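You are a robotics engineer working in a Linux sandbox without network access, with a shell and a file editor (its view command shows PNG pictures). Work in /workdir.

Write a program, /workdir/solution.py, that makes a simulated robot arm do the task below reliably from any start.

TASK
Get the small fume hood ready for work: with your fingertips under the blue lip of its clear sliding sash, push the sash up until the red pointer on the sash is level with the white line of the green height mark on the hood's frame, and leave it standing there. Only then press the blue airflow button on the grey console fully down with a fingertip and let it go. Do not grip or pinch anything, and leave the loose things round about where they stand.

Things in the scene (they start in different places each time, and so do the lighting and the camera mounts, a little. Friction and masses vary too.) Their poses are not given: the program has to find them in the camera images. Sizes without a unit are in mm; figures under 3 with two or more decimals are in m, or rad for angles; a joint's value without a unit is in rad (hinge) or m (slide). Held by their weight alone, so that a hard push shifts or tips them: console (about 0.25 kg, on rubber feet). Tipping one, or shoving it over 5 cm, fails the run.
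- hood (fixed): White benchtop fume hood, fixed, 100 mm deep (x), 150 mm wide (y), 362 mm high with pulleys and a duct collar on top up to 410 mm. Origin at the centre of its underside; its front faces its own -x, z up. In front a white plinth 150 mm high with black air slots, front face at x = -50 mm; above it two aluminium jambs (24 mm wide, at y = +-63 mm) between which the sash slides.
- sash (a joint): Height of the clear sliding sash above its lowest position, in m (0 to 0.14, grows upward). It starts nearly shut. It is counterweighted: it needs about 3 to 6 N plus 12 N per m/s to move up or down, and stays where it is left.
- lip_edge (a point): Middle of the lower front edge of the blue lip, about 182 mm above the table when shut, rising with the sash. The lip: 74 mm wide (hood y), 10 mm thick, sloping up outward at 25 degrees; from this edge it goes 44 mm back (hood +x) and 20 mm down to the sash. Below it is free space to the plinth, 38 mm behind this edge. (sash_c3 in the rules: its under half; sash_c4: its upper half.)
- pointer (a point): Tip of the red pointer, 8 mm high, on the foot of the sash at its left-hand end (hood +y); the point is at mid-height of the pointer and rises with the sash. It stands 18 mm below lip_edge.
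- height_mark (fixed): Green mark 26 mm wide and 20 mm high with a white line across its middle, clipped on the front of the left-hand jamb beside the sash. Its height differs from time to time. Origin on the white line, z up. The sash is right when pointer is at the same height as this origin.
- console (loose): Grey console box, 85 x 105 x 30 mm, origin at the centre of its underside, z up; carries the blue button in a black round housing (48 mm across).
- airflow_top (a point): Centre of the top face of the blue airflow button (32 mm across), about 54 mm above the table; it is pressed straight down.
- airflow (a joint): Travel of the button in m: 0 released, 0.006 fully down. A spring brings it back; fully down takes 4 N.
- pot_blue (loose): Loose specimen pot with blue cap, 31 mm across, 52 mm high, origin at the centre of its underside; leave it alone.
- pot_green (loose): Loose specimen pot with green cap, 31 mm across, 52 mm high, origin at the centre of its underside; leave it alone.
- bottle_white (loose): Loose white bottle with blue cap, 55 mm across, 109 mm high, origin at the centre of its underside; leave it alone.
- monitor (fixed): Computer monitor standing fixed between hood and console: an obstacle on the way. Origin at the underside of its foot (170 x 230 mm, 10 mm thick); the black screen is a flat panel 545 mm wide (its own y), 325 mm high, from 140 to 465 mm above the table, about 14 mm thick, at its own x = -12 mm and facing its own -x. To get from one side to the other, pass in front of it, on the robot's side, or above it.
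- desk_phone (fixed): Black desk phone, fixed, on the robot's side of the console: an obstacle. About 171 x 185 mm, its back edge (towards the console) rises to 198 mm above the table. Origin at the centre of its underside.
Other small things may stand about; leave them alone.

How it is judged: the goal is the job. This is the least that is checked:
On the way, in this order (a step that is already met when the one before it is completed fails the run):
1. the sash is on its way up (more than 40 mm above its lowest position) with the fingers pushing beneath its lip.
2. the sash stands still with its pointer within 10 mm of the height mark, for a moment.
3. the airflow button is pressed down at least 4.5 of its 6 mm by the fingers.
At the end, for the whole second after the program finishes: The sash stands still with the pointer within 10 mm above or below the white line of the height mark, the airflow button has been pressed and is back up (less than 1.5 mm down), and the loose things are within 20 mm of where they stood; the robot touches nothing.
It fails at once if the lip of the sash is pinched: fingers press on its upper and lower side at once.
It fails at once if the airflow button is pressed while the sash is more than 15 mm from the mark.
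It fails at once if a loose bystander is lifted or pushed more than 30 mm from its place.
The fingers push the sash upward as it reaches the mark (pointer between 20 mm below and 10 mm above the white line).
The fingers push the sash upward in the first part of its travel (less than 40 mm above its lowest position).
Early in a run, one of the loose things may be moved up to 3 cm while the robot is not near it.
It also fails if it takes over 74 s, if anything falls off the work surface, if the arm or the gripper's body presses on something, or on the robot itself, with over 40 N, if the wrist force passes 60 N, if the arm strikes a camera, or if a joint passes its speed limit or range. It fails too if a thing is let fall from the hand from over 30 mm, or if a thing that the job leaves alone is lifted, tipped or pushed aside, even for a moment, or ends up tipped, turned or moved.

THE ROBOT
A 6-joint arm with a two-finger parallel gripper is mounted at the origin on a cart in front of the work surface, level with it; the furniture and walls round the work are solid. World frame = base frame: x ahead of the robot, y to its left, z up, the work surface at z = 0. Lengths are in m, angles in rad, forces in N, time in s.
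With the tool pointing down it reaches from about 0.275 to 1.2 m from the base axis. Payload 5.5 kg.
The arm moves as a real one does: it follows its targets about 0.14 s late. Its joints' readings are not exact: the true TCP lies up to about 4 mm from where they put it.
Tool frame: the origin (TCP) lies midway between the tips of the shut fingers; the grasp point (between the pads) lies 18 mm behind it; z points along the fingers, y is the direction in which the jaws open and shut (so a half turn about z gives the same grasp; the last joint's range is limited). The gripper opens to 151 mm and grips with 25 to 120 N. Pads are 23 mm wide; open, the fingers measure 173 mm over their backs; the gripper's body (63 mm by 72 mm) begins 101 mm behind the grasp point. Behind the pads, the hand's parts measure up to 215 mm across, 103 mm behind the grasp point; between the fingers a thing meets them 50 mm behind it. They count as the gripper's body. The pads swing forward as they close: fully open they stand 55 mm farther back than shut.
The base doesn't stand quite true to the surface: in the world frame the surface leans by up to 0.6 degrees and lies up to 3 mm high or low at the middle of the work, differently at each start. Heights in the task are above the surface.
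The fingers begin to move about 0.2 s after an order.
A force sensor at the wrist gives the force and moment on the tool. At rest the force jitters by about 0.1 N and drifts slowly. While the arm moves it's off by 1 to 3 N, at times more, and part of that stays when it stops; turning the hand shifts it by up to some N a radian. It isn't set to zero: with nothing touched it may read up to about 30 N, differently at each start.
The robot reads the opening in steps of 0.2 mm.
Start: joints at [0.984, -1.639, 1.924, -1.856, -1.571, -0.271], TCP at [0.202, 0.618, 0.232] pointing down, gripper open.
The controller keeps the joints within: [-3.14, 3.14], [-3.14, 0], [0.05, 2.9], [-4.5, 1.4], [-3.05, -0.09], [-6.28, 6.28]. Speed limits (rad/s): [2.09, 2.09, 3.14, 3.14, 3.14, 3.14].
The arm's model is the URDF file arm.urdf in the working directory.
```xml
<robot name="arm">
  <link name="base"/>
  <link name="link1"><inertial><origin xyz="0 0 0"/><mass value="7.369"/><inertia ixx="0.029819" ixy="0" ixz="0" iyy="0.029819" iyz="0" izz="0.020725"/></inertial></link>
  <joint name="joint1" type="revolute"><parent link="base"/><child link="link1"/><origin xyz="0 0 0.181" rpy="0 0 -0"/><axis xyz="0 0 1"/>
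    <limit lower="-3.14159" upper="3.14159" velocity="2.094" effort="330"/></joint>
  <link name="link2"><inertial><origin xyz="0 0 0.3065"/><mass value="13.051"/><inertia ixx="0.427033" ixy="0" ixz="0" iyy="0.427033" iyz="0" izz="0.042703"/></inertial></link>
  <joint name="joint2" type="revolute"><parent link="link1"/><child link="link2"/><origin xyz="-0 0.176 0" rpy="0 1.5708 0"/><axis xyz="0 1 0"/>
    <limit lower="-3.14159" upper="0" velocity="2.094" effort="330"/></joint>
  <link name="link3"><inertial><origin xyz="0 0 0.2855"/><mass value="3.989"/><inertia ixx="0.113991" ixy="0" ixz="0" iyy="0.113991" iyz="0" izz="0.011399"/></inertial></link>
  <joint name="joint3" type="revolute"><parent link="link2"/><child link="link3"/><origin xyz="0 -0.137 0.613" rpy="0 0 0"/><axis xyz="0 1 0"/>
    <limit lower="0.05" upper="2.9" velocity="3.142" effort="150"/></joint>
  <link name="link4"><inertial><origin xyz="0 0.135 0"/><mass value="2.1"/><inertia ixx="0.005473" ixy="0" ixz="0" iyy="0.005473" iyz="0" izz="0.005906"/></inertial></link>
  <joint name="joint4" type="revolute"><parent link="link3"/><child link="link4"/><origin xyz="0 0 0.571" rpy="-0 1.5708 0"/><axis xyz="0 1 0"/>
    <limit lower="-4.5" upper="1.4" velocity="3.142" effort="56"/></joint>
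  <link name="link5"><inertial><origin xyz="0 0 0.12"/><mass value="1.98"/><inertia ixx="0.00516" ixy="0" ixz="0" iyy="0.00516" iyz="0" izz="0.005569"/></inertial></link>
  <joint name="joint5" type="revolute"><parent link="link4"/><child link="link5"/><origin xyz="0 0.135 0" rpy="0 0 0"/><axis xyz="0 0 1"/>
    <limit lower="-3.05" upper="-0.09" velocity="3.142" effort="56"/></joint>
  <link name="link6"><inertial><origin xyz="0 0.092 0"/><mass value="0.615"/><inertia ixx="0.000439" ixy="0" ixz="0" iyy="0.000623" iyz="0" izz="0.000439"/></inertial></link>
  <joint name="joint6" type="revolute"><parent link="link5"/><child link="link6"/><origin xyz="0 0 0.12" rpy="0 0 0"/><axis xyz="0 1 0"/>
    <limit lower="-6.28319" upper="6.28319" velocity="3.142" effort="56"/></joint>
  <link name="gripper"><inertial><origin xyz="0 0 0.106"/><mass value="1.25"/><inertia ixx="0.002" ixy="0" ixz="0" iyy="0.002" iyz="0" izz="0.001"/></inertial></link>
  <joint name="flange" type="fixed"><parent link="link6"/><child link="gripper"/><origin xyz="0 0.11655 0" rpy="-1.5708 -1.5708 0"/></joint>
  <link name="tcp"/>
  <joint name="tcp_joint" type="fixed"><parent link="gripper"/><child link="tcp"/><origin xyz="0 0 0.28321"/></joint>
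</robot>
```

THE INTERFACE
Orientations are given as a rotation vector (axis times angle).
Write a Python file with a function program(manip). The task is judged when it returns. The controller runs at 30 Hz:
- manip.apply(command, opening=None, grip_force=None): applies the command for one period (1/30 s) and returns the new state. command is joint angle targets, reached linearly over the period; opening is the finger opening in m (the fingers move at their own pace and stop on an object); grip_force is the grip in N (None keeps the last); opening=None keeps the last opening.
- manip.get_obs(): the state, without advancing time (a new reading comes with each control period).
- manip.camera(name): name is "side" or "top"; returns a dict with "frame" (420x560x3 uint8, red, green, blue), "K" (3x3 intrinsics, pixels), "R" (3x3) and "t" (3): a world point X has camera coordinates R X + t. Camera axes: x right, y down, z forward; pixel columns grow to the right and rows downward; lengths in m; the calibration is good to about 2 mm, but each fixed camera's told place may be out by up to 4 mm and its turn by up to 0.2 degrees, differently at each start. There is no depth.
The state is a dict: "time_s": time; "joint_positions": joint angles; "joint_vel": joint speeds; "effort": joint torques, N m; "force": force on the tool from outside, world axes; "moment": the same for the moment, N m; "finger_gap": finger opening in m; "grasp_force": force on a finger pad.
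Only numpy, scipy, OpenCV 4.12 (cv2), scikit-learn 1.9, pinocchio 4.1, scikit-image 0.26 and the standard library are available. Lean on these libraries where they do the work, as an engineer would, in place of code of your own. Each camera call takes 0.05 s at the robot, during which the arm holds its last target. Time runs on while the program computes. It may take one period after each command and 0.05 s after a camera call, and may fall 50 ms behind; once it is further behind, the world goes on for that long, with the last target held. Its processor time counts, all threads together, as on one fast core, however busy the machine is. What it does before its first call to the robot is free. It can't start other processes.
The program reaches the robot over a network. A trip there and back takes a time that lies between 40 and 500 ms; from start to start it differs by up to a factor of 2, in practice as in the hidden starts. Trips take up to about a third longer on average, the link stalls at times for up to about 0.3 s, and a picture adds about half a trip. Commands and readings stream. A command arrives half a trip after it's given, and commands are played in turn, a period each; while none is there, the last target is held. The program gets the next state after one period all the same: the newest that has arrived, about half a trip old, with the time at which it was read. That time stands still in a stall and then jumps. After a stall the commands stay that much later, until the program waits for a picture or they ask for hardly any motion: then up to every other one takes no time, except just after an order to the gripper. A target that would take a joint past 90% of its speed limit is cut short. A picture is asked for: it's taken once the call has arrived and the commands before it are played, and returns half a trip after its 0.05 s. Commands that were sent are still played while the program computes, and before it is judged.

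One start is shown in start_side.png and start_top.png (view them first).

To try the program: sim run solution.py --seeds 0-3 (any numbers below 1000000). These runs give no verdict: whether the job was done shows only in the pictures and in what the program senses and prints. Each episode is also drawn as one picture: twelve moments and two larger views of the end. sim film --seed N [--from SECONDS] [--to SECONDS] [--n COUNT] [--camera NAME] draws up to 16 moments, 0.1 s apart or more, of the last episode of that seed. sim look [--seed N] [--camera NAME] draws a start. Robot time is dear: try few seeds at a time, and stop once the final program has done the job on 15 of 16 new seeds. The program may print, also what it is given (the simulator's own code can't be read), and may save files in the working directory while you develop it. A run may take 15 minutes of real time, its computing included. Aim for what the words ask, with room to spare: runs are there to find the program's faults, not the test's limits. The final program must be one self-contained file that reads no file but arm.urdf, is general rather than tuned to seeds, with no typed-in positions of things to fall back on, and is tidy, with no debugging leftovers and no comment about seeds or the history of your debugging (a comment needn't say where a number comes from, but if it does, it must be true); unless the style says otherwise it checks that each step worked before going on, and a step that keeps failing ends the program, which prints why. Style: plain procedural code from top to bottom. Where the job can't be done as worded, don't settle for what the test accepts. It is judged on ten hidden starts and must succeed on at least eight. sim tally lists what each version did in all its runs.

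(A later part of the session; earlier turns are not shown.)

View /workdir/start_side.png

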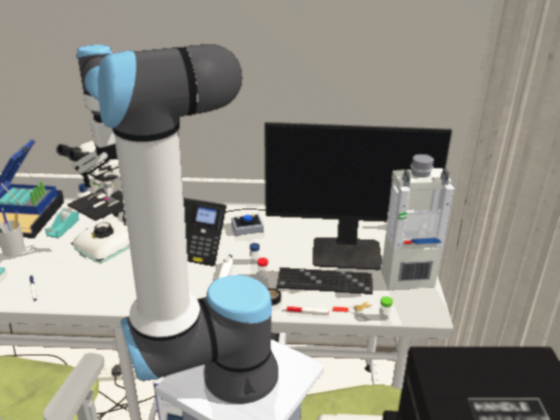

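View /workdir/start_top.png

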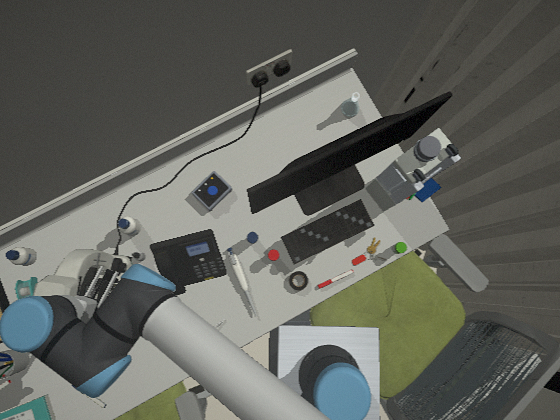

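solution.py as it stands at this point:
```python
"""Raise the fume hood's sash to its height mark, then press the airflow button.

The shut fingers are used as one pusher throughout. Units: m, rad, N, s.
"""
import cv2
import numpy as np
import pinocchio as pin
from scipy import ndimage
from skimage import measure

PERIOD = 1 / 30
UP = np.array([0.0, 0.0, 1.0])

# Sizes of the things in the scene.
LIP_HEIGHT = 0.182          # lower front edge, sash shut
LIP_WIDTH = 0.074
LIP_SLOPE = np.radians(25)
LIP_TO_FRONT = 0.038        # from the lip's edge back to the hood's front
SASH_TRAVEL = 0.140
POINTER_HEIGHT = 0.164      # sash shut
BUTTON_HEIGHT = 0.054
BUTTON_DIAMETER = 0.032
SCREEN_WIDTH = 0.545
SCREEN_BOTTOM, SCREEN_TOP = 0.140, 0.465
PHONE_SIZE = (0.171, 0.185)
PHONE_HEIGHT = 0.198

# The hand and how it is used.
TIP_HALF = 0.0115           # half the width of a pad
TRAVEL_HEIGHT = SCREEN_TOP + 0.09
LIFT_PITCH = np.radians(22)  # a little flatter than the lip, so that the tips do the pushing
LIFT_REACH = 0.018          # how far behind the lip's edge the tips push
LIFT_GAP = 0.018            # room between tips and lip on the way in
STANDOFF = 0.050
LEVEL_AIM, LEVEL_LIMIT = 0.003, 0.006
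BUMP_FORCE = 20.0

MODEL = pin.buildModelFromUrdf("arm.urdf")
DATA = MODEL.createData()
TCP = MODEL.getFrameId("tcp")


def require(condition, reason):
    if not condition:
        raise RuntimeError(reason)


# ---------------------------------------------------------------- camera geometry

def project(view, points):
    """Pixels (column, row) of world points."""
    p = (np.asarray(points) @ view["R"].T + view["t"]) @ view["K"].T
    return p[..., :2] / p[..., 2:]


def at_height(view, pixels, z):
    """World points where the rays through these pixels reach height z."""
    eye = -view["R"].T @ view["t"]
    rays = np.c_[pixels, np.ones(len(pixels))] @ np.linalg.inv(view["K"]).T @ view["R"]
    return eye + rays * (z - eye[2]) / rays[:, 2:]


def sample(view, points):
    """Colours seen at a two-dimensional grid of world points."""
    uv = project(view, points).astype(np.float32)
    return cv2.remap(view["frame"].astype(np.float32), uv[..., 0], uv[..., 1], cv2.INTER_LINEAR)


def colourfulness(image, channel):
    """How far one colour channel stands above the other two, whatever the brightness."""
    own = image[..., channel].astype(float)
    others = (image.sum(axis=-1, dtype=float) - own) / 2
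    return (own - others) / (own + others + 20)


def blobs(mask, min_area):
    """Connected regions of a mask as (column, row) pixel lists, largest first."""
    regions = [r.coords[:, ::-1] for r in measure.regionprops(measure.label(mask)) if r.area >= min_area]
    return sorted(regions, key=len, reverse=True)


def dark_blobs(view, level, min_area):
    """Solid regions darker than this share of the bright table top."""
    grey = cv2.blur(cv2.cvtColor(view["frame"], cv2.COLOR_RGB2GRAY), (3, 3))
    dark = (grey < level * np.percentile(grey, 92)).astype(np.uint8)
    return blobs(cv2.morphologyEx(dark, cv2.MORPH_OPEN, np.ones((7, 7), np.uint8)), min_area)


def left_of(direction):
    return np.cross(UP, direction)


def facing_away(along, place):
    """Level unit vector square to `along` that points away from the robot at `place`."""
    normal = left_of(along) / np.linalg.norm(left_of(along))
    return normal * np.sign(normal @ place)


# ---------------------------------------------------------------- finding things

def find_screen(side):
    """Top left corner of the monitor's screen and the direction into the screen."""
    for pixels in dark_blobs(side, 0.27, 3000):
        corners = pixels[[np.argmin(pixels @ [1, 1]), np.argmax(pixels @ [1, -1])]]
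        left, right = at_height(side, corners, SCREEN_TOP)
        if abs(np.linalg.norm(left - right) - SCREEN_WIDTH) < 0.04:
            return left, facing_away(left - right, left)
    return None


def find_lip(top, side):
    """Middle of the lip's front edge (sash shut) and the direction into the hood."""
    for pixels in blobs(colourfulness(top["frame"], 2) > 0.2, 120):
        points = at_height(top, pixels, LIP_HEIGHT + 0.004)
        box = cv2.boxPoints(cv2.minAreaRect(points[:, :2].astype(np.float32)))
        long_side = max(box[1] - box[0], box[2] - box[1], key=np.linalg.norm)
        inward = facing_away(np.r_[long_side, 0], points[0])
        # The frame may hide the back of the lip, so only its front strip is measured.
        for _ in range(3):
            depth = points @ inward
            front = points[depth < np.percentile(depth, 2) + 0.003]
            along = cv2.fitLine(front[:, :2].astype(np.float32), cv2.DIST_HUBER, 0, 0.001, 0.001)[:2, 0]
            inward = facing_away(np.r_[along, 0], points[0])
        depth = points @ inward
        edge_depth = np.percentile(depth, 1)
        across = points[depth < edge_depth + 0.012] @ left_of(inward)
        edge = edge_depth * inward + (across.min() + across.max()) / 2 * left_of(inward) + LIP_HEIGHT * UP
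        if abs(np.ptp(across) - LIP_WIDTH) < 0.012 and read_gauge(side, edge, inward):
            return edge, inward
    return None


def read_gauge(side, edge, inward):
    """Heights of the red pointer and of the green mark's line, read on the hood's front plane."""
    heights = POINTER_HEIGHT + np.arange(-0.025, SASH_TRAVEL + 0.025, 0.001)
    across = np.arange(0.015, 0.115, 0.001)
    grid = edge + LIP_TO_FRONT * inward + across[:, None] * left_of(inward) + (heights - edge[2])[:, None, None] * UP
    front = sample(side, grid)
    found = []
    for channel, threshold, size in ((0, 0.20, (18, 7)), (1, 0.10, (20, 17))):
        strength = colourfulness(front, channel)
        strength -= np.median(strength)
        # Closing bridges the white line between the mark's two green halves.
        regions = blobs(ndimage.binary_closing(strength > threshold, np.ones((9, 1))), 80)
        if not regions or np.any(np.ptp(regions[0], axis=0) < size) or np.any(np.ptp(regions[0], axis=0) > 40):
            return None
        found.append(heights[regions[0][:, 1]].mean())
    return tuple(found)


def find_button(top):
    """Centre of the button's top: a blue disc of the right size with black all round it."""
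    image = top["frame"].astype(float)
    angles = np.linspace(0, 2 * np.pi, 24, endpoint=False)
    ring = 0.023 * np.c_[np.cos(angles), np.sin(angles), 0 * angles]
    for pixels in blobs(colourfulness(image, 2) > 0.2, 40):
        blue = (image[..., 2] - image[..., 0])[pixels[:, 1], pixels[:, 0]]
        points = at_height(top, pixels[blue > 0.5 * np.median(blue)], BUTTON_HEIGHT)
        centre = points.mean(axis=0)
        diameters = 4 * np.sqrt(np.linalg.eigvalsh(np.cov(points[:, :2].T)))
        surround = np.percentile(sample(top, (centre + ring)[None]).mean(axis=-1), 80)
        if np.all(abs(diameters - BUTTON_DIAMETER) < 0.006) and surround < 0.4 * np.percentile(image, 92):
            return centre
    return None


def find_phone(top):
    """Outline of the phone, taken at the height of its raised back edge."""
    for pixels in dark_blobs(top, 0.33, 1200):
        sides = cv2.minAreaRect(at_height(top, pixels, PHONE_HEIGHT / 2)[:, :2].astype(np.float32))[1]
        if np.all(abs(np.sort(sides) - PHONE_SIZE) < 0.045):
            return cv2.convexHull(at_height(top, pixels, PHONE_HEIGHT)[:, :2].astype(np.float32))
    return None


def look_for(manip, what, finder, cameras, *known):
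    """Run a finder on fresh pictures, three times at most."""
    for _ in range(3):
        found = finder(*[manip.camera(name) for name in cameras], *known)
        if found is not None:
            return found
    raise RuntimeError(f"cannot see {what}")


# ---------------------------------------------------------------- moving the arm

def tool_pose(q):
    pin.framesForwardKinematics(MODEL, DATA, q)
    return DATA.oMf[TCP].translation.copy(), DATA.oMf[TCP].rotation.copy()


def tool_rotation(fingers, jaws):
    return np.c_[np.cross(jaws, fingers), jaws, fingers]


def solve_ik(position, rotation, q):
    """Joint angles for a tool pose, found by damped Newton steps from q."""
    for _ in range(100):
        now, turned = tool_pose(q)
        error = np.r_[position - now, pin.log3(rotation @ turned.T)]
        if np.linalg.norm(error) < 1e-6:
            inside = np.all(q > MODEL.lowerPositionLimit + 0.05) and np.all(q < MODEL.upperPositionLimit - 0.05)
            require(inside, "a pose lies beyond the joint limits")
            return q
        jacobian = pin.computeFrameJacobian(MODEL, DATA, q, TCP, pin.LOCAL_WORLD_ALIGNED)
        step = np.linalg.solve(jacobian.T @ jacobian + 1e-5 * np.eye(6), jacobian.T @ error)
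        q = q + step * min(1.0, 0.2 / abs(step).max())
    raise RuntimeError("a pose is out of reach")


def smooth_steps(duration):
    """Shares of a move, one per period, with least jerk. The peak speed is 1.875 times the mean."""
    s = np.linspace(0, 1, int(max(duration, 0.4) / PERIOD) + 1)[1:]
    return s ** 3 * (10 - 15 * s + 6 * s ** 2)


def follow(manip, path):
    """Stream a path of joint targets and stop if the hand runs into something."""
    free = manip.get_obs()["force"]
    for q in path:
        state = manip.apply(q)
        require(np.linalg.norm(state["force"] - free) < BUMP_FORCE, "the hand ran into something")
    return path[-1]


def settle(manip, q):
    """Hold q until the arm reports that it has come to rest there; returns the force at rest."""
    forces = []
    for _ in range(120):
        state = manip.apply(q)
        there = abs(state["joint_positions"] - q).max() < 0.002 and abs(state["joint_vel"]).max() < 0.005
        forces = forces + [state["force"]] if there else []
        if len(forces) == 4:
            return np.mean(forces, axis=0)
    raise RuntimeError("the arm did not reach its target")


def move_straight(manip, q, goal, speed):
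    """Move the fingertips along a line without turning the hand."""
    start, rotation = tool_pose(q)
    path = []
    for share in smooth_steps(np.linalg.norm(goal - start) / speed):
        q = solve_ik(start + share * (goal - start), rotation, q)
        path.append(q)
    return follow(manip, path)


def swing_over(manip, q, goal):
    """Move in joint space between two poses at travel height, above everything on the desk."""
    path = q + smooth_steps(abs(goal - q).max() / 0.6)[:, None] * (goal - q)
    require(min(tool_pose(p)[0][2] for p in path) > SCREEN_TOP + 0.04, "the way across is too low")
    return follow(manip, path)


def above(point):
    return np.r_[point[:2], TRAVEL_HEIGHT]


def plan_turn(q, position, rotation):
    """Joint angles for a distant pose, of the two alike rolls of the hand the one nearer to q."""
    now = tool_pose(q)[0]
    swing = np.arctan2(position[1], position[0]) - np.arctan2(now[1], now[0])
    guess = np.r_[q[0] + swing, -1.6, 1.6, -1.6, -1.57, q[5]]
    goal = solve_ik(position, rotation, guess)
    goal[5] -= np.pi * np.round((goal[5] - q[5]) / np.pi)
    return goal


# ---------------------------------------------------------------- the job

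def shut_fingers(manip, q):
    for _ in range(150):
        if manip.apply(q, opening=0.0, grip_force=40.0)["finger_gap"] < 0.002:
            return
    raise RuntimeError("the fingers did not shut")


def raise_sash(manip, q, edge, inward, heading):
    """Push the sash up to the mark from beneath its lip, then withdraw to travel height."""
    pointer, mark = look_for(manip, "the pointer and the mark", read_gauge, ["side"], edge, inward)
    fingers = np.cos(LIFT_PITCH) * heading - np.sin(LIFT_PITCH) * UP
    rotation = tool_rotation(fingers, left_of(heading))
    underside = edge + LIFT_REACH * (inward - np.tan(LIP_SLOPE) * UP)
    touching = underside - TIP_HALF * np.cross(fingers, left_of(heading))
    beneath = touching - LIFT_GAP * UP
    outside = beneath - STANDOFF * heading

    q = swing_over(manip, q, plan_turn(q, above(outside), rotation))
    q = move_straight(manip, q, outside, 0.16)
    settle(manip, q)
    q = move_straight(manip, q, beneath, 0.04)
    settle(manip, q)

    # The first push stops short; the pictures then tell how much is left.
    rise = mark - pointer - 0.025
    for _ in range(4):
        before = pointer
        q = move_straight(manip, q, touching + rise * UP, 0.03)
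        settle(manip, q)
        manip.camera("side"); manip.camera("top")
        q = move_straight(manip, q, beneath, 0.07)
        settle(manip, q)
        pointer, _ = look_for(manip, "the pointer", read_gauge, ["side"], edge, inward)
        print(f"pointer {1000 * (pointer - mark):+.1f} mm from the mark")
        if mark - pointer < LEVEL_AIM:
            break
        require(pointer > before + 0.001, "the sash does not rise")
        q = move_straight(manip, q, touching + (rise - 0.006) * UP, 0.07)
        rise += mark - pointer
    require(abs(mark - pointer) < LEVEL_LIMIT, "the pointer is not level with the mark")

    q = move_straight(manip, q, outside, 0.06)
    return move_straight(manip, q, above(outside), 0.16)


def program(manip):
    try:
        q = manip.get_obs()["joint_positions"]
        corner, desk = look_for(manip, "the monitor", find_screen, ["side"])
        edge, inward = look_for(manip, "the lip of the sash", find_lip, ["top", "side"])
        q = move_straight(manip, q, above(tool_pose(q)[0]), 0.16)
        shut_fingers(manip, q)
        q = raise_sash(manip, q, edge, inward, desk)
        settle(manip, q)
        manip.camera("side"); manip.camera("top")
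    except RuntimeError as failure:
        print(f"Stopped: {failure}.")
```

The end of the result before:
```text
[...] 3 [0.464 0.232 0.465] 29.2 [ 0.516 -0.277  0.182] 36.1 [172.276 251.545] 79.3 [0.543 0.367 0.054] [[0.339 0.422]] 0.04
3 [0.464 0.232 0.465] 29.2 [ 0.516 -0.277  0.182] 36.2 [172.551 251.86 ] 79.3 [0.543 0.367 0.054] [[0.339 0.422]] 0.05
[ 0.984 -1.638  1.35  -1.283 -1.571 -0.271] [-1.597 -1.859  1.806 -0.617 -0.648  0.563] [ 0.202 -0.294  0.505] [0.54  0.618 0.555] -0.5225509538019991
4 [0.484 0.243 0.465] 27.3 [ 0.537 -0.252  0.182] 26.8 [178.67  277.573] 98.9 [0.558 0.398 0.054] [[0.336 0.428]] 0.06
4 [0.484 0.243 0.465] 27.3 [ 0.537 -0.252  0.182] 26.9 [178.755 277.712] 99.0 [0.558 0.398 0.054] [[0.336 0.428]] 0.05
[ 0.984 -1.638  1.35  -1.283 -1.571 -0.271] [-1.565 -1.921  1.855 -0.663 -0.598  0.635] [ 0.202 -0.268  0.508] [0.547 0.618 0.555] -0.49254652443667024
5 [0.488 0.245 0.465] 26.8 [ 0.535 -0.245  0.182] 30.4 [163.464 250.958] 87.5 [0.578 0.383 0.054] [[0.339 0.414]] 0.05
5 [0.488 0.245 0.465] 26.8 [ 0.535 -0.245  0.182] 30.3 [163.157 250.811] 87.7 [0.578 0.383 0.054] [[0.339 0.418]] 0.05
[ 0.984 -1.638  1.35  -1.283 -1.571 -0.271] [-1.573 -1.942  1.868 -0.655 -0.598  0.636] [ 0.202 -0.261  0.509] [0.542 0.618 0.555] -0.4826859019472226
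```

```bash
cd /workdir; mkdir -p logs; cat > wrap.txt <<'E'


_program = program
def program(manip):
    import pickle, time
    log = {"states": [], "pics": []}
    class M:
        def apply(s, q, **k):
            st = manip.apply(q, **k); log["states"].append((np.array(q), st)); return st
        def get_obs(s): return manip.get_obs()
        def camera(s, n):
            v = manip.camera(n); log["pics"].append((n, manip.get_obs(), v)); return v
    try:
        _program(M())
    finally:
        name = "logs/%d.pkl" % int(time.time() * 1000)
        pickle.dump(log, open(name, "wb")); print("LOG", name)
E
cat > dev.sh <<'E'
cat solution.py wrap.txt > dev.py
sim run dev.py --seeds $1 $2 | tee out.txt
awk '/^seed/{s=$2; sub(":","",s)} /LOG/{print "mv "$2" logs/s"s".pkl"}' out.txt | sh
E
sh dev.sh 0-1 --film
```

```text
seed 0: ran (28.92 s)
  peaks (forces smoothed over 0.04 s; joint_speed as a share of its limit): {'wrist_N': 5.78, 'joint_speed': 0.54}
  printed:
    pointer -30.5 mm from the mark
    pointer -0.2 mm from the mark
    LOG logs/1799224910951.pkl
seed 1: ran (28.4 s)
  peaks (forces smoothed over 0.04 s; joint_speed as a share of its limit): {'wrist_N': 6.06, 'joint_speed': 0.54}
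  printed:
    pointer -28.9 mm from the mark
    pointer +0.3 mm from the mark
    LOG logs/1799224910631.pkl
seed 0 drawn, picture: /workdir/pics/film_8_0.png
seed 1 drawn, picture: /workdir/pics/film_8_1.png
2 run
```

View /workdir/pics/film_8_1.png

```bash
cd /workdir; cat > v1.py <<'E'
import pickle,cv2,numpy as np
from solution import *
np.set_printoptions(precision=4,suppress=True,linewidth=150)
R=[];T=[]
for s in (0,1):
    L=pickle.load(open(f"logs/s{s}.pkl","rb"));P=L["pics"];print([(n,round(o["time_s"],1)) for n,o,v in P])
    R.append(np.hstack([cv2.resize(P[i][2]["frame"][140:330,330:480],None,fx=3,fy=3,interpolation=cv2.INTER_CUBIC) for i in (4,7,9)]))
    T.append(np.hstack([cv2.resize(P[5][2]["frame"][120:380,340:560],None,fx=3,fy=3,interpolation=cv2.INTER_CUBIC),cv2.resize(P[-1][2]["frame"][100:360,100:320],None,fx=3,fy=3,interpolation=cv2.INTER_CUBIC)]))
    print(find_phone(P[-1][2])[:,0],find_button(P[-1][2]),find_button(P[1][2]))
    for i in (4,6,7,9): print(read_gauge(P[i][2],*find_lip(P[1][2],P[2][2])))
    if s==0:
      for q,st in L["states"][::4]:
        if 11<st["time_s"]<19: print(round(st["time_s"],2),tool_pose(q)[0],1000*(tool_pose(st["joint_positions"])[0]-tool_pose(q)[0]),st["force"].round(1))
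cv2.imwrite("a.png",np.vstack(R)[:,:,::-1]);cv2.imwrite("b.png",np.vstack(T)[:,:,::-1])
E
python v1.py
```

View /workdir/a.png

View /workdir/b.png

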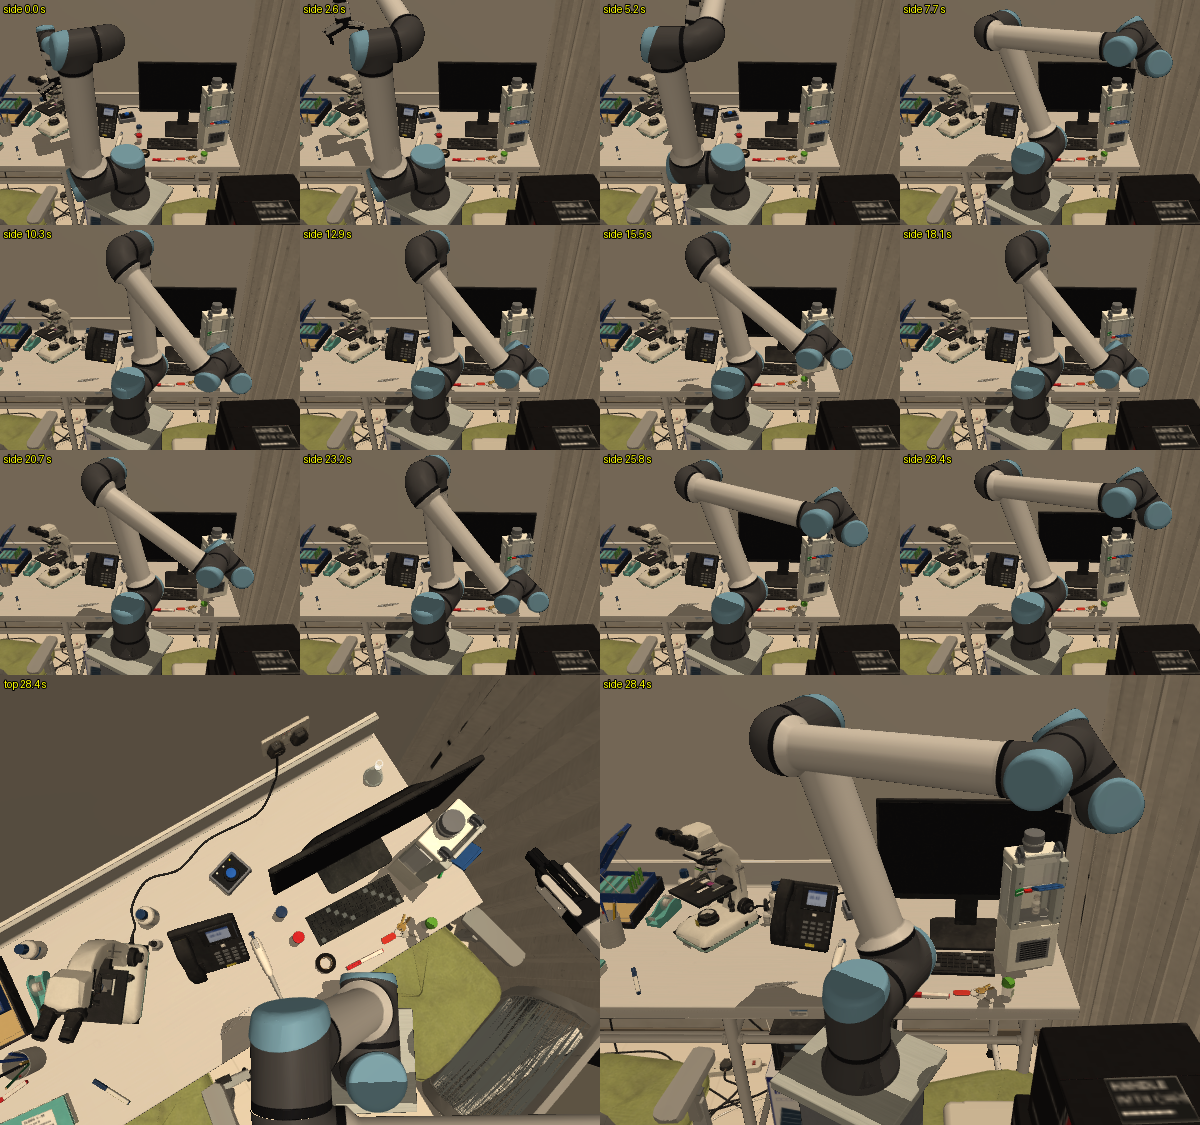

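```text
[('side', 0.1), ('top', 0.3), ('side', 0.5), ('side', 3.9), ('side', 15.9), ('top', 16.1), ('side', 17.9), ('side', 20.7), ('top', 20.9), ('side', 23.2), ('side', 27.4), ('top', 27.6)]
[[0.4267 0.3611]
 [0.4267 0.3639]
 [0.4267 0.3667]
 [0.4266 0.3778]
 [0.4011 0.4682]
 [0.3926 0.4982]
 [0.3842 0.5254]
 [0.3815 0.5252]
 [0.3732 0.5249]
 [0.3705 0.5248]
 [0.3677 0.5247]
 [0.316  0.5034]
 [0.3106 0.5005]
 [0.2648 0.4743]
 [0.2595 0.4686]
 [0.2515 0.4602]
 [0.2516 0.4413]
 [0.2543 0.4332]
 [0.3059 0.3229]
 [0.3086 0.3229]
 [0.314  0.323 ]
 [0.3222 0.3232]
 [0.3577 0.3348]
 [0.3659 0.3378]
 [0.3741 0.3407]
 [0.3824 0.3436]
 [0.3907 0.3465]
 [0.4211 0.3583]] [0.5859 0.3749 0.054 ] [0.5827 0.3922 0.054 ]
None
(np.float64(0.2259728260869566), np.float64(0.2564261501210655))
None
(np.float64(0.2562107623318387), np.float64(0.25643932038834966))
11.08 [ 0.4964 -0.2755  0.1449] [-0.0009  0.0087  0.0218] [  3.8   6.5 -15.4]
11.2 [ 0.4966 -0.2754  0.1449] [-0.2108 -0.1068  0.0018] [  3.8   6.7 -15.2]
11.34 [ 0.4986 -0.2744  0.1449] [-2.1858 -1.1006  0.0004] [  3.7   6.8 -15.4]
11.48 [ 0.5035 -0.2719  0.1449] [-6.2631 -3.2346  0.0053] [  3.4   6.6 -15.7]
11.62 [ 0.511  -0.2681  0.1449] [-10.7357  -5.5651   0.0021] [  3.1   6.2 -15.2]
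11.74 [ 0.5198 -0.2636  0.1449] [-14.2993  -7.4073  -0.0103] [  3.8   5.5 -15.2]
11.87 [ 0.5284 -0.2592  0.1449] [-15.6988  -8.1217  -0.0274] [  2.8   6.2 -15.2]
12.01 [ 0.5353 -0.2556  0.1449] [-13.3412  -6.8859  -0.0404] [  3.7   6.1 -15.9]
12.13 [ 0.5395 -0.2535  0.1449] [-9.8326 -5.0435 -0.0442] [  4.    6.6 -15.7]
12.28 [ 0.5409 -0.2528  0.1449] [-4.3444 -2.1774 -0.031 ] [  3.8   7.  -15.5]
12.42 [ 0.5409 -0.2528  0.1449] [-1.1613 -0.5169 -0.0214] [  3.4   7.1 -15.4]
12.53 [ 0.5409 -0.2528  0.1449] [-0.2178 -0.0524 -0.0099] [  3.9   7.  -15.1]
12.66 [ 0.5409 -0.2528  0.1449] [-0.0298  0.0066 -0.0031] [  4.    6.8 -15. ]
12.81 [ 0.5409 -0.2528  0.145 ] [-0.0022  0.0036 -0.0374] [  4.    7.  -15.2]
12.93 [ 0.5409 -0.2528  0.1454] [-0.0009  0.0017 -0.427 ] [  3.6   6.8 -15.3]
13.08 [ 0.5409 -0.2528  0.1465] [-0.0023  0.0057 -1.3909] [  4.    6.7 -15.2]
13.22 [ 0.5409 -0.2528  0.1486] [-0.0028  0.0143 -2.8309] [  3.7   6.6 -15.2]
13.35 [ 0.5409 -0.2528  0.1517] [-0.0045  0.0199 -4.5566] [  3.8   6.5 -15.2]
13.47 [ 0.5409 -0.2528  0.1559] [-0.0037  0.0198 -6.743 ] [  3.3   6.9 -15.3]
13.61 [ 0.5409 -0.2528  0.1612] [-0.0046  0.0155 -8.4125] [  3.7   6.7 -15.6]
13.75 [ 0.5409 -0.2528  0.1673] [-0.0049  0.0131 -9.7626] [  3.6   6.8 -15.3]
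13.88 [ 0.5409 -0.2528  0.1742] [ -0.0018   0.0108 -11.0774] [  3.3   6.4 -15.6]
14.02 [ 0.5409 -0.2528  0.1815] [ -0.0161   0.0166 -12.0463] [  4.7   7.6 -23.3]
14.14 [ 0.5409 -0.2528  0.189 ] [ -0.0564   0.0869 -13.1482] [  5.5   5.9 -20.1]
14.27 [ 0.5409 -0.2528  0.1964] [ -0.0506   0.0457 -13.7008] [  5.1   4.5 -19.9]
14.42 [ 0.5409 -0.2528  0.2035] [ -0.0441  -0.0054 -12.3783] [  5.6   4.7 -19.8]
14.54 [ 0.5409 -0.2528  0.21  ] [ -0.0392  -0.049  -12.0022] [  5.3   4.1 -19.8]
14.68 [ 0.5409 -0.2528  0.2158] [ -0.0334  -0.0914 -10.7543] [  5.2   4.1 -19.9]
14.81 [ 0.5409 -0.2528  0.2205] [-0.0292 -0.1256 -9.1811] [  5.4   4.  -19.2]
14.94 [ 0.5409 -0.2528  0.2242] [-0.0253 -0.16   -7.376 ] [  4.7   3.  -19.6]
15.07 [ 0.5409 -0.2528  0.2268] [-0.0202 -0.1842 -5.464 ] [  4.7   3.3 -19.1]
15.19 [ 0.5409 -0.2528  0.2284] [-0.0184 -0.2056 -3.9695] [  5.1   3.2 -19.2]
15.35 [ 0.5409 -0.2528  0.2291] [-0.0158 -0.2221 -1.8535] [  4.9   2.5 -19.4]
15.48 [ 0.5409 -0.2528  0.2293] [-0.0154 -0.2263 -0.7063] [  4.4   2.8 -19.1]
15.62 [ 0.5409 -0.2528  0.2293] [-0.0146 -0.2323 -0.1568] [  5.    2.5 -19.1]
15.73 [ 0.5409 -0.2528  0.2293] [-0.0111 -0.2475 -0.0263] [  4.8   2.5 -19.3]
16.2 [ 0.5409 -0.2528  0.2283] [-0.0128 -0.2488  0.9681] [  4.8   2.4 -19.4]
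16.34 [ 0.5409 -0.2528  0.2228] [-0.0102 -0.2236  6.2582] [  3.7   5.3 -15.8]
16.49 [ 0.5409 -0.2528  0.2116] [ 0.0134 -0.0931 14.7028] [  3.9   6.7 -14.7]
16.62 [ 0.5409 -0.2528  0.1958] [ 0.0041 -0.0162 25.4227] [  3.6   6.5 -14.7]
16.76 [ 0.5409 -0.2528  0.1784] [ 0.0309 -0.1825 32.4519] [  3.5   7.  -14.5]
16.88 [ 0.5409 -0.2528  0.1626] [ 0.0202 -0.1482 33.9323] [  4.6   6.3 -14.7]
17.0 [ 0.5409 -0.2528  0.1514] [ 0.0136 -0.1256 30.3202] [  3.7   6.4 -15.3]
17.15 [ 0.5409 -0.2528  0.1459] [-0.0005 -0.0653 18.1351] [  3.4   7.  -15. ]
17.29 [ 0.5409 -0.2528  0.1449] [-0.0178  0.0592  7.1892] [  3.5   6.5 -15.8]
17.43 [ 0.5409 -0.2528  0.1449] [-0.0209  0.0915  1.6484] [  3.5   6.6 -16.1]
17.56 [ 0.5409 -0.2528  0.1449] [-0.0108  0.0508  0.1906] [  3.5   6.4 -15.7]
17.68 [ 0.5409 -0.2528  0.1449] [-0.0025  0.011   0.0209] [  3.4   6.5 -15.4]
17.99 [ 0.5409 -0.2528  0.1455] [-0.0005 -0.0034 -0.5098] [  3.6   6.5 -15.3]
18.14 [ 0.5409 -0.2528  0.1502] [-0.0038  0.0283 -5.1624] [  3.5   6.3 -15.4]
18.27 [ 0.5409 -0.2528  0.1614] [ -0.0174   0.0753 -14.2163] [  3.6   6.4 -16. ]
18.38 [ 0.5409 -0.2528  0.1775] [ -0.0228   0.1002 -25.4227] [  4.    6.9 -15.2]
18.54 [ 0.5409 -0.2528  0.1951] [  0.0095  -0.0437 -28.1009] [  3.2   6.7 -13.3]
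18.66 [ 0.5409 -0.2528  0.2102] [ -0.0155   0.0336 -34.0884] [  4.    6.8 -16.8]
18.78 [ 0.5409 -0.2528  0.2197] [ -0.0006  -0.0377 -29.0034] [  3.7   6.8 -14.5]
18.94 [ 0.5409 -0.2528  0.2231] [  0.0235  -0.1468 -14.4115] [  4.1   6.9 -14.7]
[('side', 0.1), ('top', 0.2), ('side', 0.3), ('side', 3.7), ('side', 15.9), ('top', 16.0), ('side', 17.8), ('side', 20.7), ('top', 20.8), ('side', 23.0), ('side', 27.0), ('top', 27.1)]
[[0.4219 0.3844]
 [0.388  0.502 ]
 [0.3854 0.5101]
 [0.3828 0.5183]
 [0.3802 0.5264]
 [0.3638 0.5262]
 [0.3611 0.5262]
 [0.3584 0.5261]
 [0.3173 0.5094]
 [0.3118 0.5066]
 [0.3064 0.5038]
 [0.2628 0.4791]
 [0.2547 0.4737]
 [0.2492 0.4655]
 [0.2488 0.4494]
 [0.2487 0.444 ]
 [0.2512 0.4359]
 [0.303  0.3273]
 [0.3084 0.3273]
 [0.3139 0.3273]
 [0.3247 0.3272]
 [0.3743 0.3461]
 [0.402  0.357 ]
 [0.4159 0.3624]
 [0.4215 0.3652]
 [0.4218 0.3817]] [0.5609 0.3845 0.054 ] [0.5377 0.3951 0.054 ]
None
(np.float64(0.24016358024691367), np.float64(0.26919238900634257))
None
(np.float64(0.2694205607476637), np.float64(0.2691036717062636))
```

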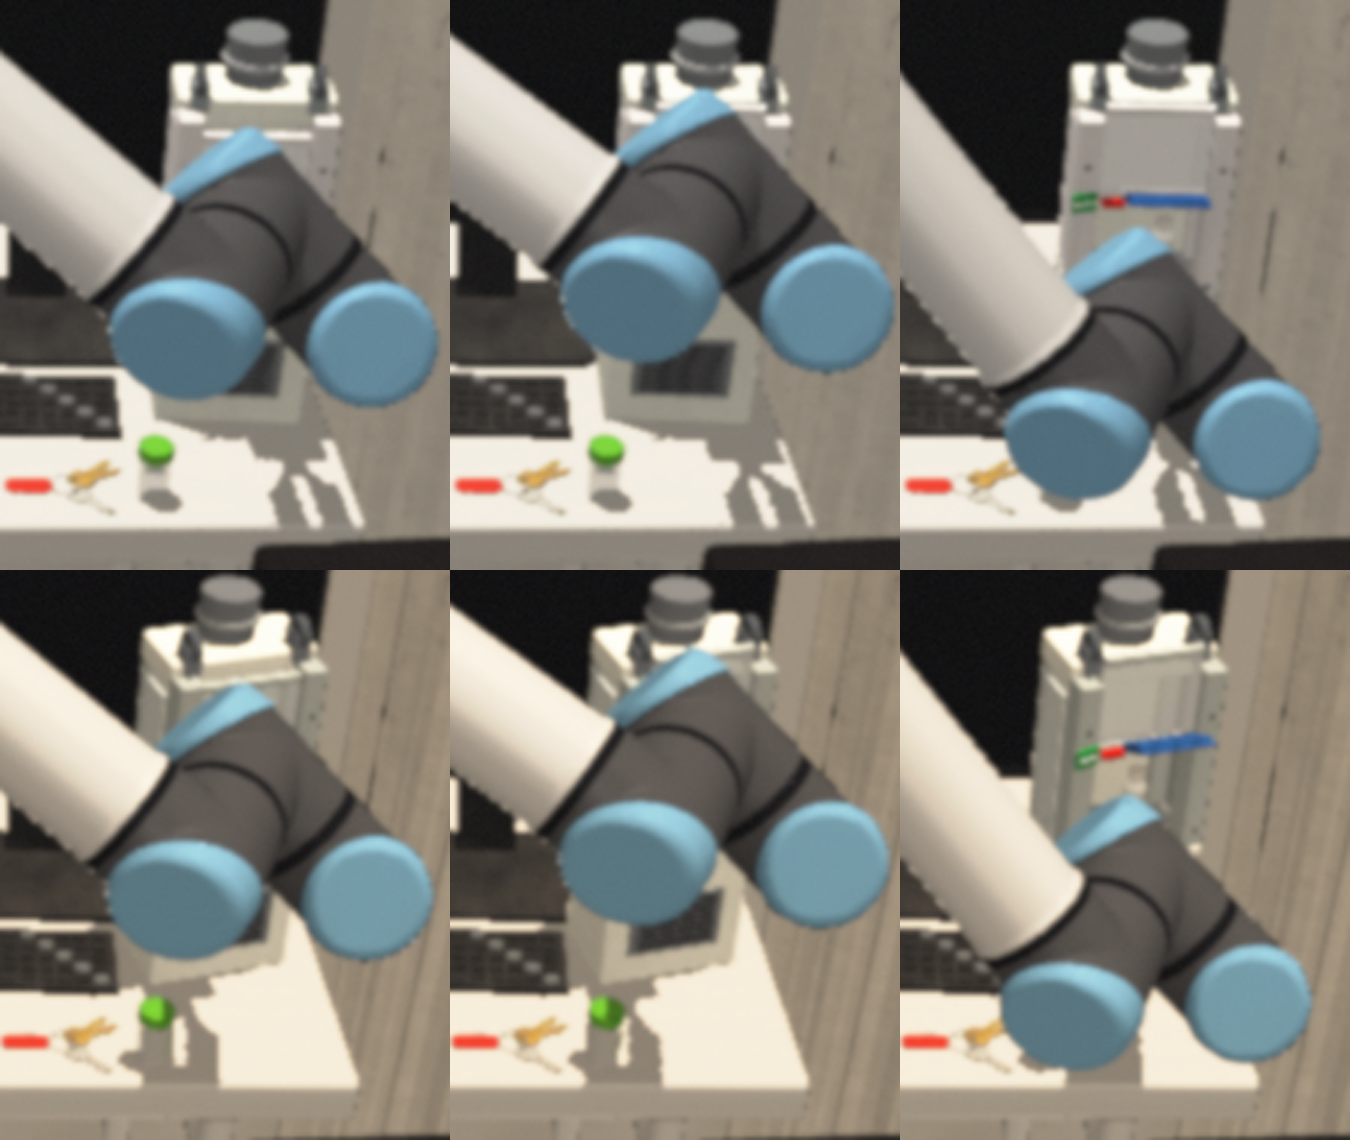

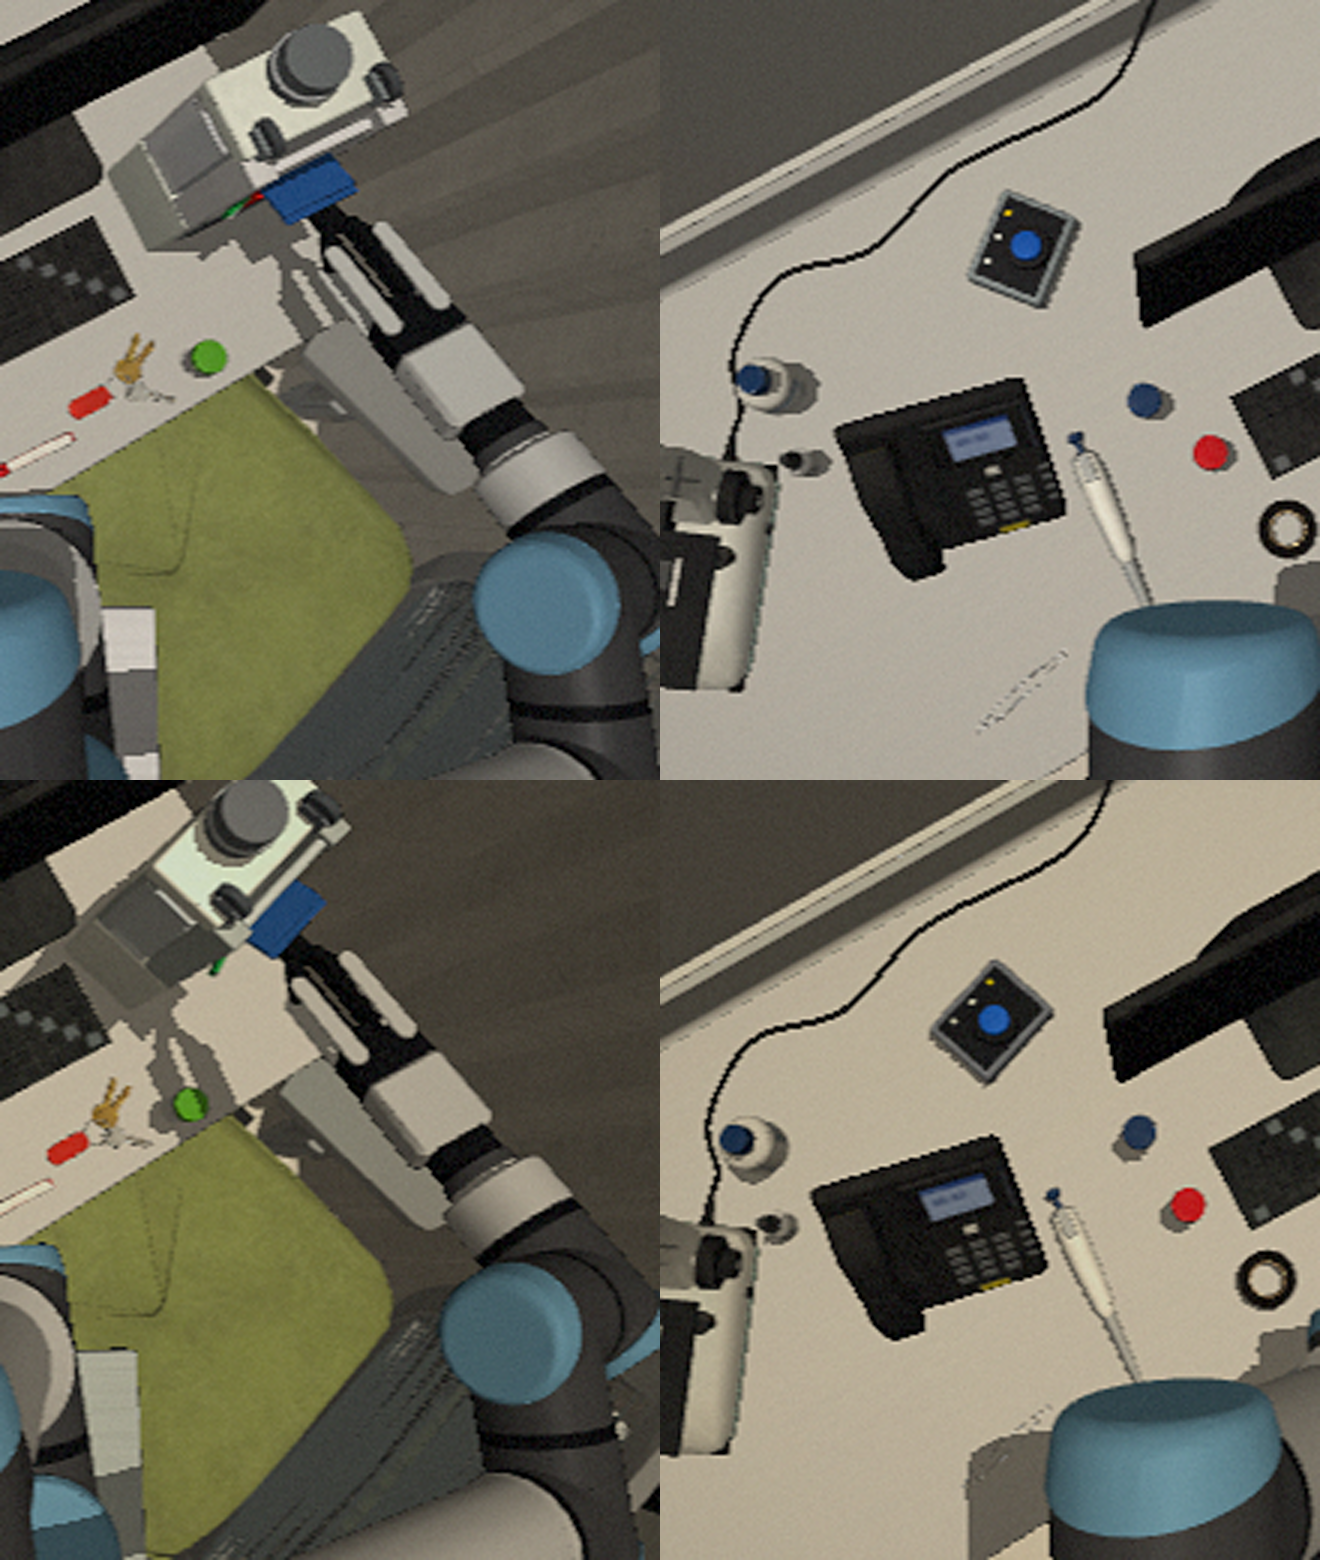

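```bash
cd /workdir; cat > ed.py <<'E'
s=open("solution.py").read()
s=s[:s.index("def raise_sash")]+'''def raise_sash(manip, q, edge, inward, heading):
    """Push the sash up to the mark from beneath its lip, then withdraw to travel height."""
    pointer, mark = look_for(manip, "the pointer and the mark", read_gauge, ["side"], edge, inward)
    fingers = np.cos(LIFT_PITCH) * heading - np.sin(LIFT_PITCH) * UP
    rotation = tool_rotation(fingers, left_of(heading))
    underside = edge + LIFT_REACH * (inward - np.tan(LIP_SLOPE) * UP)
    touching = underside - TIP_HALF * np.cross(fingers, left_of(heading))
    outside = touching - LIFT_GAP * UP - STANDOFF * heading

    q = swing_over(manip, q, plan_turn(q, above(outside), rotation))
    q = move_straight(manip, q, outside, 0.16)
    settle(manip, q)

    # The first push stops short, and a picture tells how much is left. The wrist
    # hides the pointer while it pushes, so the hand backs out for each picture.
    risen, rise = 0.0, mark - pointer - FIRST_PUSH_SHORT
    for _ in range(3):
        q = move_straight(manip, q, touching + (risen - LIFT_GAP) * UP, 0.05)
        settle(manip, q)
        q = move_straight(manip, q, touching + rise * UP, 0.025)
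        settle(manip, q)
        q = move_straight(manip, q, outside, 0.07)
        settle(manip, q)
        before = pointer
        pointer, _ = look_for(manip, "the pointer", read_gauge, ["side"], edge, inward)
        print(f"Pointer {1000 * (pointer - mark):+.1f} mm from the mark.")
        if mark - pointer < LEVEL_AIM:
            break
        require(pointer > before + 0.001, "the sash does not rise")
        risen, rise = rise, rise + mark - pointer
    q = move_straight(manip, q, above(outside), 0.16)
    settle(manip, q)
    return q


def check_sash(manip, edge, inward):
    pointer, mark = look_for(manip, "the pointer and the mark", read_gauge, ["side"], edge, inward)
    require(abs(pointer - mark) < LEVEL_LIMIT, f"the pointer stands {1000 * (pointer - mark):+.0f} mm from the mark")
    return pointer - mark


def clearance(q, screen, phone):
    """Least room between the forearm, wrist or hand and the monitor or phone."""
    tip, rotation = tool_pose(q)
    chain = [DATA.oMi[joint].translation.copy() for joint in (3, 4, 5, 6)]
    arm = np.vstack([np.linspace(a, b, 20) for a, b in zip(chain, chain[1:])])
    hand = np.linspace(tip - 0.06 * rotation[:, 2], chain[-1], 20)
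    points = np.vstack([arm, hand])
    radii = np.r_[np.full(len(arm), ARM_RADIUS), np.full(len(hand), HAND_RADIUS)]

    corner, inward = screen
    local = (points - corner) @ np.c_[inward, left_of(inward), UP]
    # The box is deeper than the panel because the side camera judges its distance poorly.
    nearest = np.clip(local, [-0.01, -SCREEN_WIDTH, SCREEN_BOTTOM - SCREEN_TOP], [0.05, 0, 0])
    to_screen = np.linalg.norm(local - nearest, axis=1)
    beside_phone = [max(0, -cv2.pointPolygonTest(phone, (x, y), True)) for x, y, _ in points]
    to_phone = np.hypot(beside_phone, np.maximum(points[:, 2] - PHONE_HEIGHT, 0))
    return (np.minimum(to_screen, to_phone) - radii).min()


def plan_press(q, button, screen, phone):
    """Tool pose that puts the fingertips' lowest edge on the button.

    With the hand upright the forearm would meet the monitor, so the hand leans to
    the left or towards the robot, no further than it takes to have room.
    """
    inward = screen[1]
    options = []
    for tilt in np.radians([15, 20, 25, 30, 35]):
        for turn in np.radians([0, 15, 30, 45, 60, 75, 90]):
            lean = np.cos(turn) * left_of(inward) - np.sin(turn) * inward
            fingers = -np.sin(tilt) * lean - np.cos(tilt) * UP
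            position = button - TIP_HALF * (np.cos(tilt) * lean - np.sin(tilt) * UP)
            rotation = tool_rotation(fingers, left_of(lean))
            options.append((clearance(plan_turn(q, position, rotation), screen, phone), position, rotation))
        room, position, rotation = max(options, key=lambda option: option[0])
        if room > ROOM_WANTED:
            break
    require(room > ROOM_NEEDED, "there is no room to reach the button")
    return position, rotation


def push_down(manip, q):
    """Creep down until the fingertips meet a firm stop; returns q and how far they sank on the way.

    The target never runs more than a small lead ahead of the last reading, which
    bounds the overshoot however late the readings come.
    """
    free = settle(manip, q)
    start, rotation = tool_pose(q)
    depth, depths, forces = 0.0, [], []
    for _ in range(600):
        state = manip.apply(q)
        depths.append(start[2] - tool_pose(state["joint_positions"])[0][2])
        forces.append(state["force"][2] - free[2])
        force = np.mean(forces[-2:])
        if force > PRESS_FORCE:
            untouched = np.flatnonzero(ndimage.median_filter(forces, 5) < TOUCH_FORCE)
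            return q, depths[-1] - depths[untouched[-1]]
        if depths[-1] > 2 * HOVER:
            break
        lead = 0.0015 if force < BUTTON_FORCE / 2 else 0.0006
        depth = np.clip(depths[-1] + lead, depth, depth + CREEP_SPEED * PERIOD)
        q = solve_ik(start - depth * UP, rotation, q)
    return q, 0.0


def press_button(manip, q, screen, edge, inward):
    """Press the button fully down and let it go, provided the sash stands at the mark."""
    parked = q
    for attempt in range(2):
        if attempt:
            q = swing_over(manip, q, parked)
            settle(manip, q)
        check_sash(manip, edge, inward)
        # The console is loose and may have been moved, so it is located only now.
        button = look_for(manip, "the airflow button", find_button, ["top"])
        phone = look_for(manip, "the phone", find_phone, ["top"], button)
        position, rotation = plan_press(q, button, screen, phone)

        q = swing_over(manip, q, plan_turn(q, above(position), rotation))
        q = move_straight(manip, q, position + HOVER * UP, 0.16)
        q, stroke = push_down(manip, q)
        q = follow(manip, [q] * 10)
        q = move_straight(manip, q, position + HOVER * UP, 0.03)
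        q = move_straight(manip, q, above(position), 0.2)
        print(f"Button felt to give {1000 * stroke:.1f} mm before its stop.")
        if stroke > FULL_STROKE:
            settle(manip, q)
            return
    raise RuntimeError("the button did not go fully down")


def program(manip):
    try:
        q = manip.get_obs()["joint_positions"]
        screen = look_for(manip, "the monitor", find_screen, ["side"])
        edge, inward = look_for(manip, "the lip of the sash", find_lip, ["top", "side"])
        q = move_straight(manip, q, above(tool_pose(q)[0]), 0.16)
        shut_fingers(manip, q)
        # The monitor stands square to the desk. Coming in along its axis, not the
        # hood's, keeps the wrist clear of the wall at the desk's end.
        q = raise_sash(manip, q, edge, inward, heading=screen[1])
        press_button(manip, q, screen, edge, inward)
        offset = check_sash(manip, edge, inward)
        print(f"Done: button pressed, pointer {1000 * offset:+.1f} mm from the mark.")
    except RuntimeError as failure:
        print(f"Stopped: {failure}.")
'''
s=s.replace('''STANDOFF = 0.050
LEVEL_AIM, LEVEL_LIMIT = 0.003, 0.006
''','''STANDOFF = 0.050
FIRST_PUSH_SHORT = 0.018
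LEVEL_AIM, LEVEL_LIMIT = 0.003, 0.007
ARM_RADIUS, HAND_RADIUS = 0.060, 0.050
ROOM_WANTED, ROOM_NEEDED = 0.035, 0.005
HOVER = 0.018               # height above the button from which the hand feels its way
CREEP_SPEED = 0.006
TOUCH_FORCE = 0.8
PRESS_FORCE = 6.5           # more than the spring can give, so the button is on its stop
FULL_STROKE = 0.004         # least travel between those two forces that counts as a full press
''').replace('''BUTTON_DIAMETER = 0.032
''','''BUTTON_DIAMETER = 0.032
BUTTON_FORCE = 4.0          # fully down
''')
a=s.index("def find_phone");b=s.index("def look_for")
s=s[:a]+'''def find_phone(top, button):
    """Outline of the phone-sized dark thing nearest the button, at the height of its raised back edge."""
    outlines = []
    for pixels in dark_blobs(top, 0.33, 1200):
        outline = cv2.convexHull(at_height(top, pixels, PHONE_HEIGHT)[:, :2].astype(np.float32))
        if np.all(abs(np.sort(cv2.minAreaRect(outline)[1]) - PHONE_SIZE) < 0.055):
            outlines.append(outline)
    return min(outlines, key=lambda outline: np.linalg.norm(outline.mean(axis=0) - button[:2]), default=None)


'''+s[b:]
open("solution.py","w").write(s)
E
python ed.py; cat > t2.py <<'E'
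import pickle,time
from solution import *
np.set_printoptions(precision=3,suppress=True,linewidth=150)
P=pickle.load(open("logs/s0.pkl","rb"))["pics"];top=P[-1][2];q=P[-1][1]["joint_positions"]
sc=find_screen(P[0][2]);ph=find_phone(top,find_button(top));print(cv2.minAreaRect(ph))
U=np.array([.866,.5,0]);V=left_of(U)
for u in (.62,.65,.69,.73):
  for v in (.0,.03,.06,.10):
    b=u*U+v*V+.054*UP;t=time.time()
    try:p,R=plan_press(q,b,sc,ph)
    except RuntimeError as e: print(u,v,e);continue
    t=time.time()-t
    g=plan_turn(q,above(p),R);zs=min(tool_pose(q+a*(g-q))[0][2] for a in np.linspace(0,1,30))
    c0=min(clearance(q+a*(g-q),sc,ph) for a in np.linspace(0,1,30))
    cl=[];k=g
    for z in np.linspace(TRAVEL_HEIGHT,p[2]-.01,15): k=solve_ik(np.r_[p[:2],z],R,k);cl.append(clearance(k,sc,ph))
    print(u,v,"tilt %.0f az %.0f"%(np.degrees(np.arccos(-R[2,2])),np.degrees(np.arctan2(-R[1,2],-R[0,2]))),"clear %.3f %.3f swing %.3f z %.3f t %.2f"%(min(cl),cl[-1],c0,zs,t),g)
E
python t2.py
```

```text
((0.33969646692276, 0.42160266637802124), (0.1532450020313263, 0.17557568848133087), 19.512887954711914)
0.62 0.0 tilt 30 az 117 clear 0.020 0.024 swing 0.011 z 0.452 t 0.02 [ 0.548 -1.645  1.443 -1.326 -2.093  1.658]
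0.62 0.03 tilt 15 az -168 clear 0.022 0.022 swing 0.019 z 0.476 t 0.02 [ 0.302 -1.841  1.596 -1.587 -1.594  0.088]
0.62 0.06 tilt 20 az 117 clear 0.014 0.014 swing 0.021 z 0.473 t 0.02 [ 0.542 -1.642  1.392 -1.295 -1.919  1.645]
0.62 0.1 tilt 15 az 117 clear 0.008 0.008 swing 0.027 z 0.483 t 0.02 [ 0.553 -1.637  1.369 -1.282 -1.832  1.654]
0.65 0.0 tilt 35 az 117 clear 0.044 0.046 swing 0.002 z 0.446 t 0.02 [ 0.592 -1.583  1.409 -1.314 -2.177  1.716]
0.65 0.03 tilt 30 az 117 clear 0.044 0.044 swing 0.008 z 0.457 t 0.02 [ 0.592 -1.58   1.376 -1.298 -2.09   1.709]
0.65 0.06 tilt 25 az 117 clear 0.040 0.040 swing 0.014 z 0.468 t 0.01 [ 0.59  -1.578  1.349 -1.287 -2.004  1.701]
0.65 0.1 tilt 20 az 117 clear 0.033 0.033 swing 0.021 z 0.478 t 0.02 [ 0.601 -1.572  1.32  -1.272 -1.917  1.708]
0.69 0.0 tilt 30 az 177 clear 0.033 0.033 swing -0.022 z 0.432 t 0.01 [ 0.388 -1.836  1.708 -1.924 -1.785  0.386]
0.69 0.03 tilt 25 az -168 clear 0.039 0.039 swing -0.005 z 0.454 t 0.01 [ 0.344 -1.828  1.664 -1.84  -1.627  0.121]
0.69 0.06 tilt 25 az 117 clear 0.044 0.044 swing 0.013 z 0.471 t 0.01 [ 0.587 -1.514  1.283 -1.287 -2.004  1.697]
0.69 0.1 tilt 20 az 117 clear 0.051 0.051 swing 0.022 z 0.482 t 0.01 [ 0.597 -1.508  1.254 -1.272 -1.917  1.703]
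0.73 0.0 tilt 35 az 117 clear 0.044 0.044 swing -0.001 z 0.453 t 0.02 [ 0.585 -1.453  1.274 -1.313 -2.177  1.707]
0.73 0.03 tilt 30 az 117 clear 0.045 0.045 swing 0.007 z 0.464 t 0.01 [ 0.585 -1.45   1.24  -1.295 -2.091  1.7  ]
0.73 0.06 tilt 25 az 117 clear 0.046 0.046 swing 0.015 z 0.475 t 0.01 [ 0.583 -1.448  1.211 -1.282 -2.004  1.693]
0.73 0.1 tilt 20 az 117 clear 0.053 0.053 swing 0.025 z 0.486 t 0.01 [ 0.593 -1.442  1.182 -1.267 -1.917  1.699]
```

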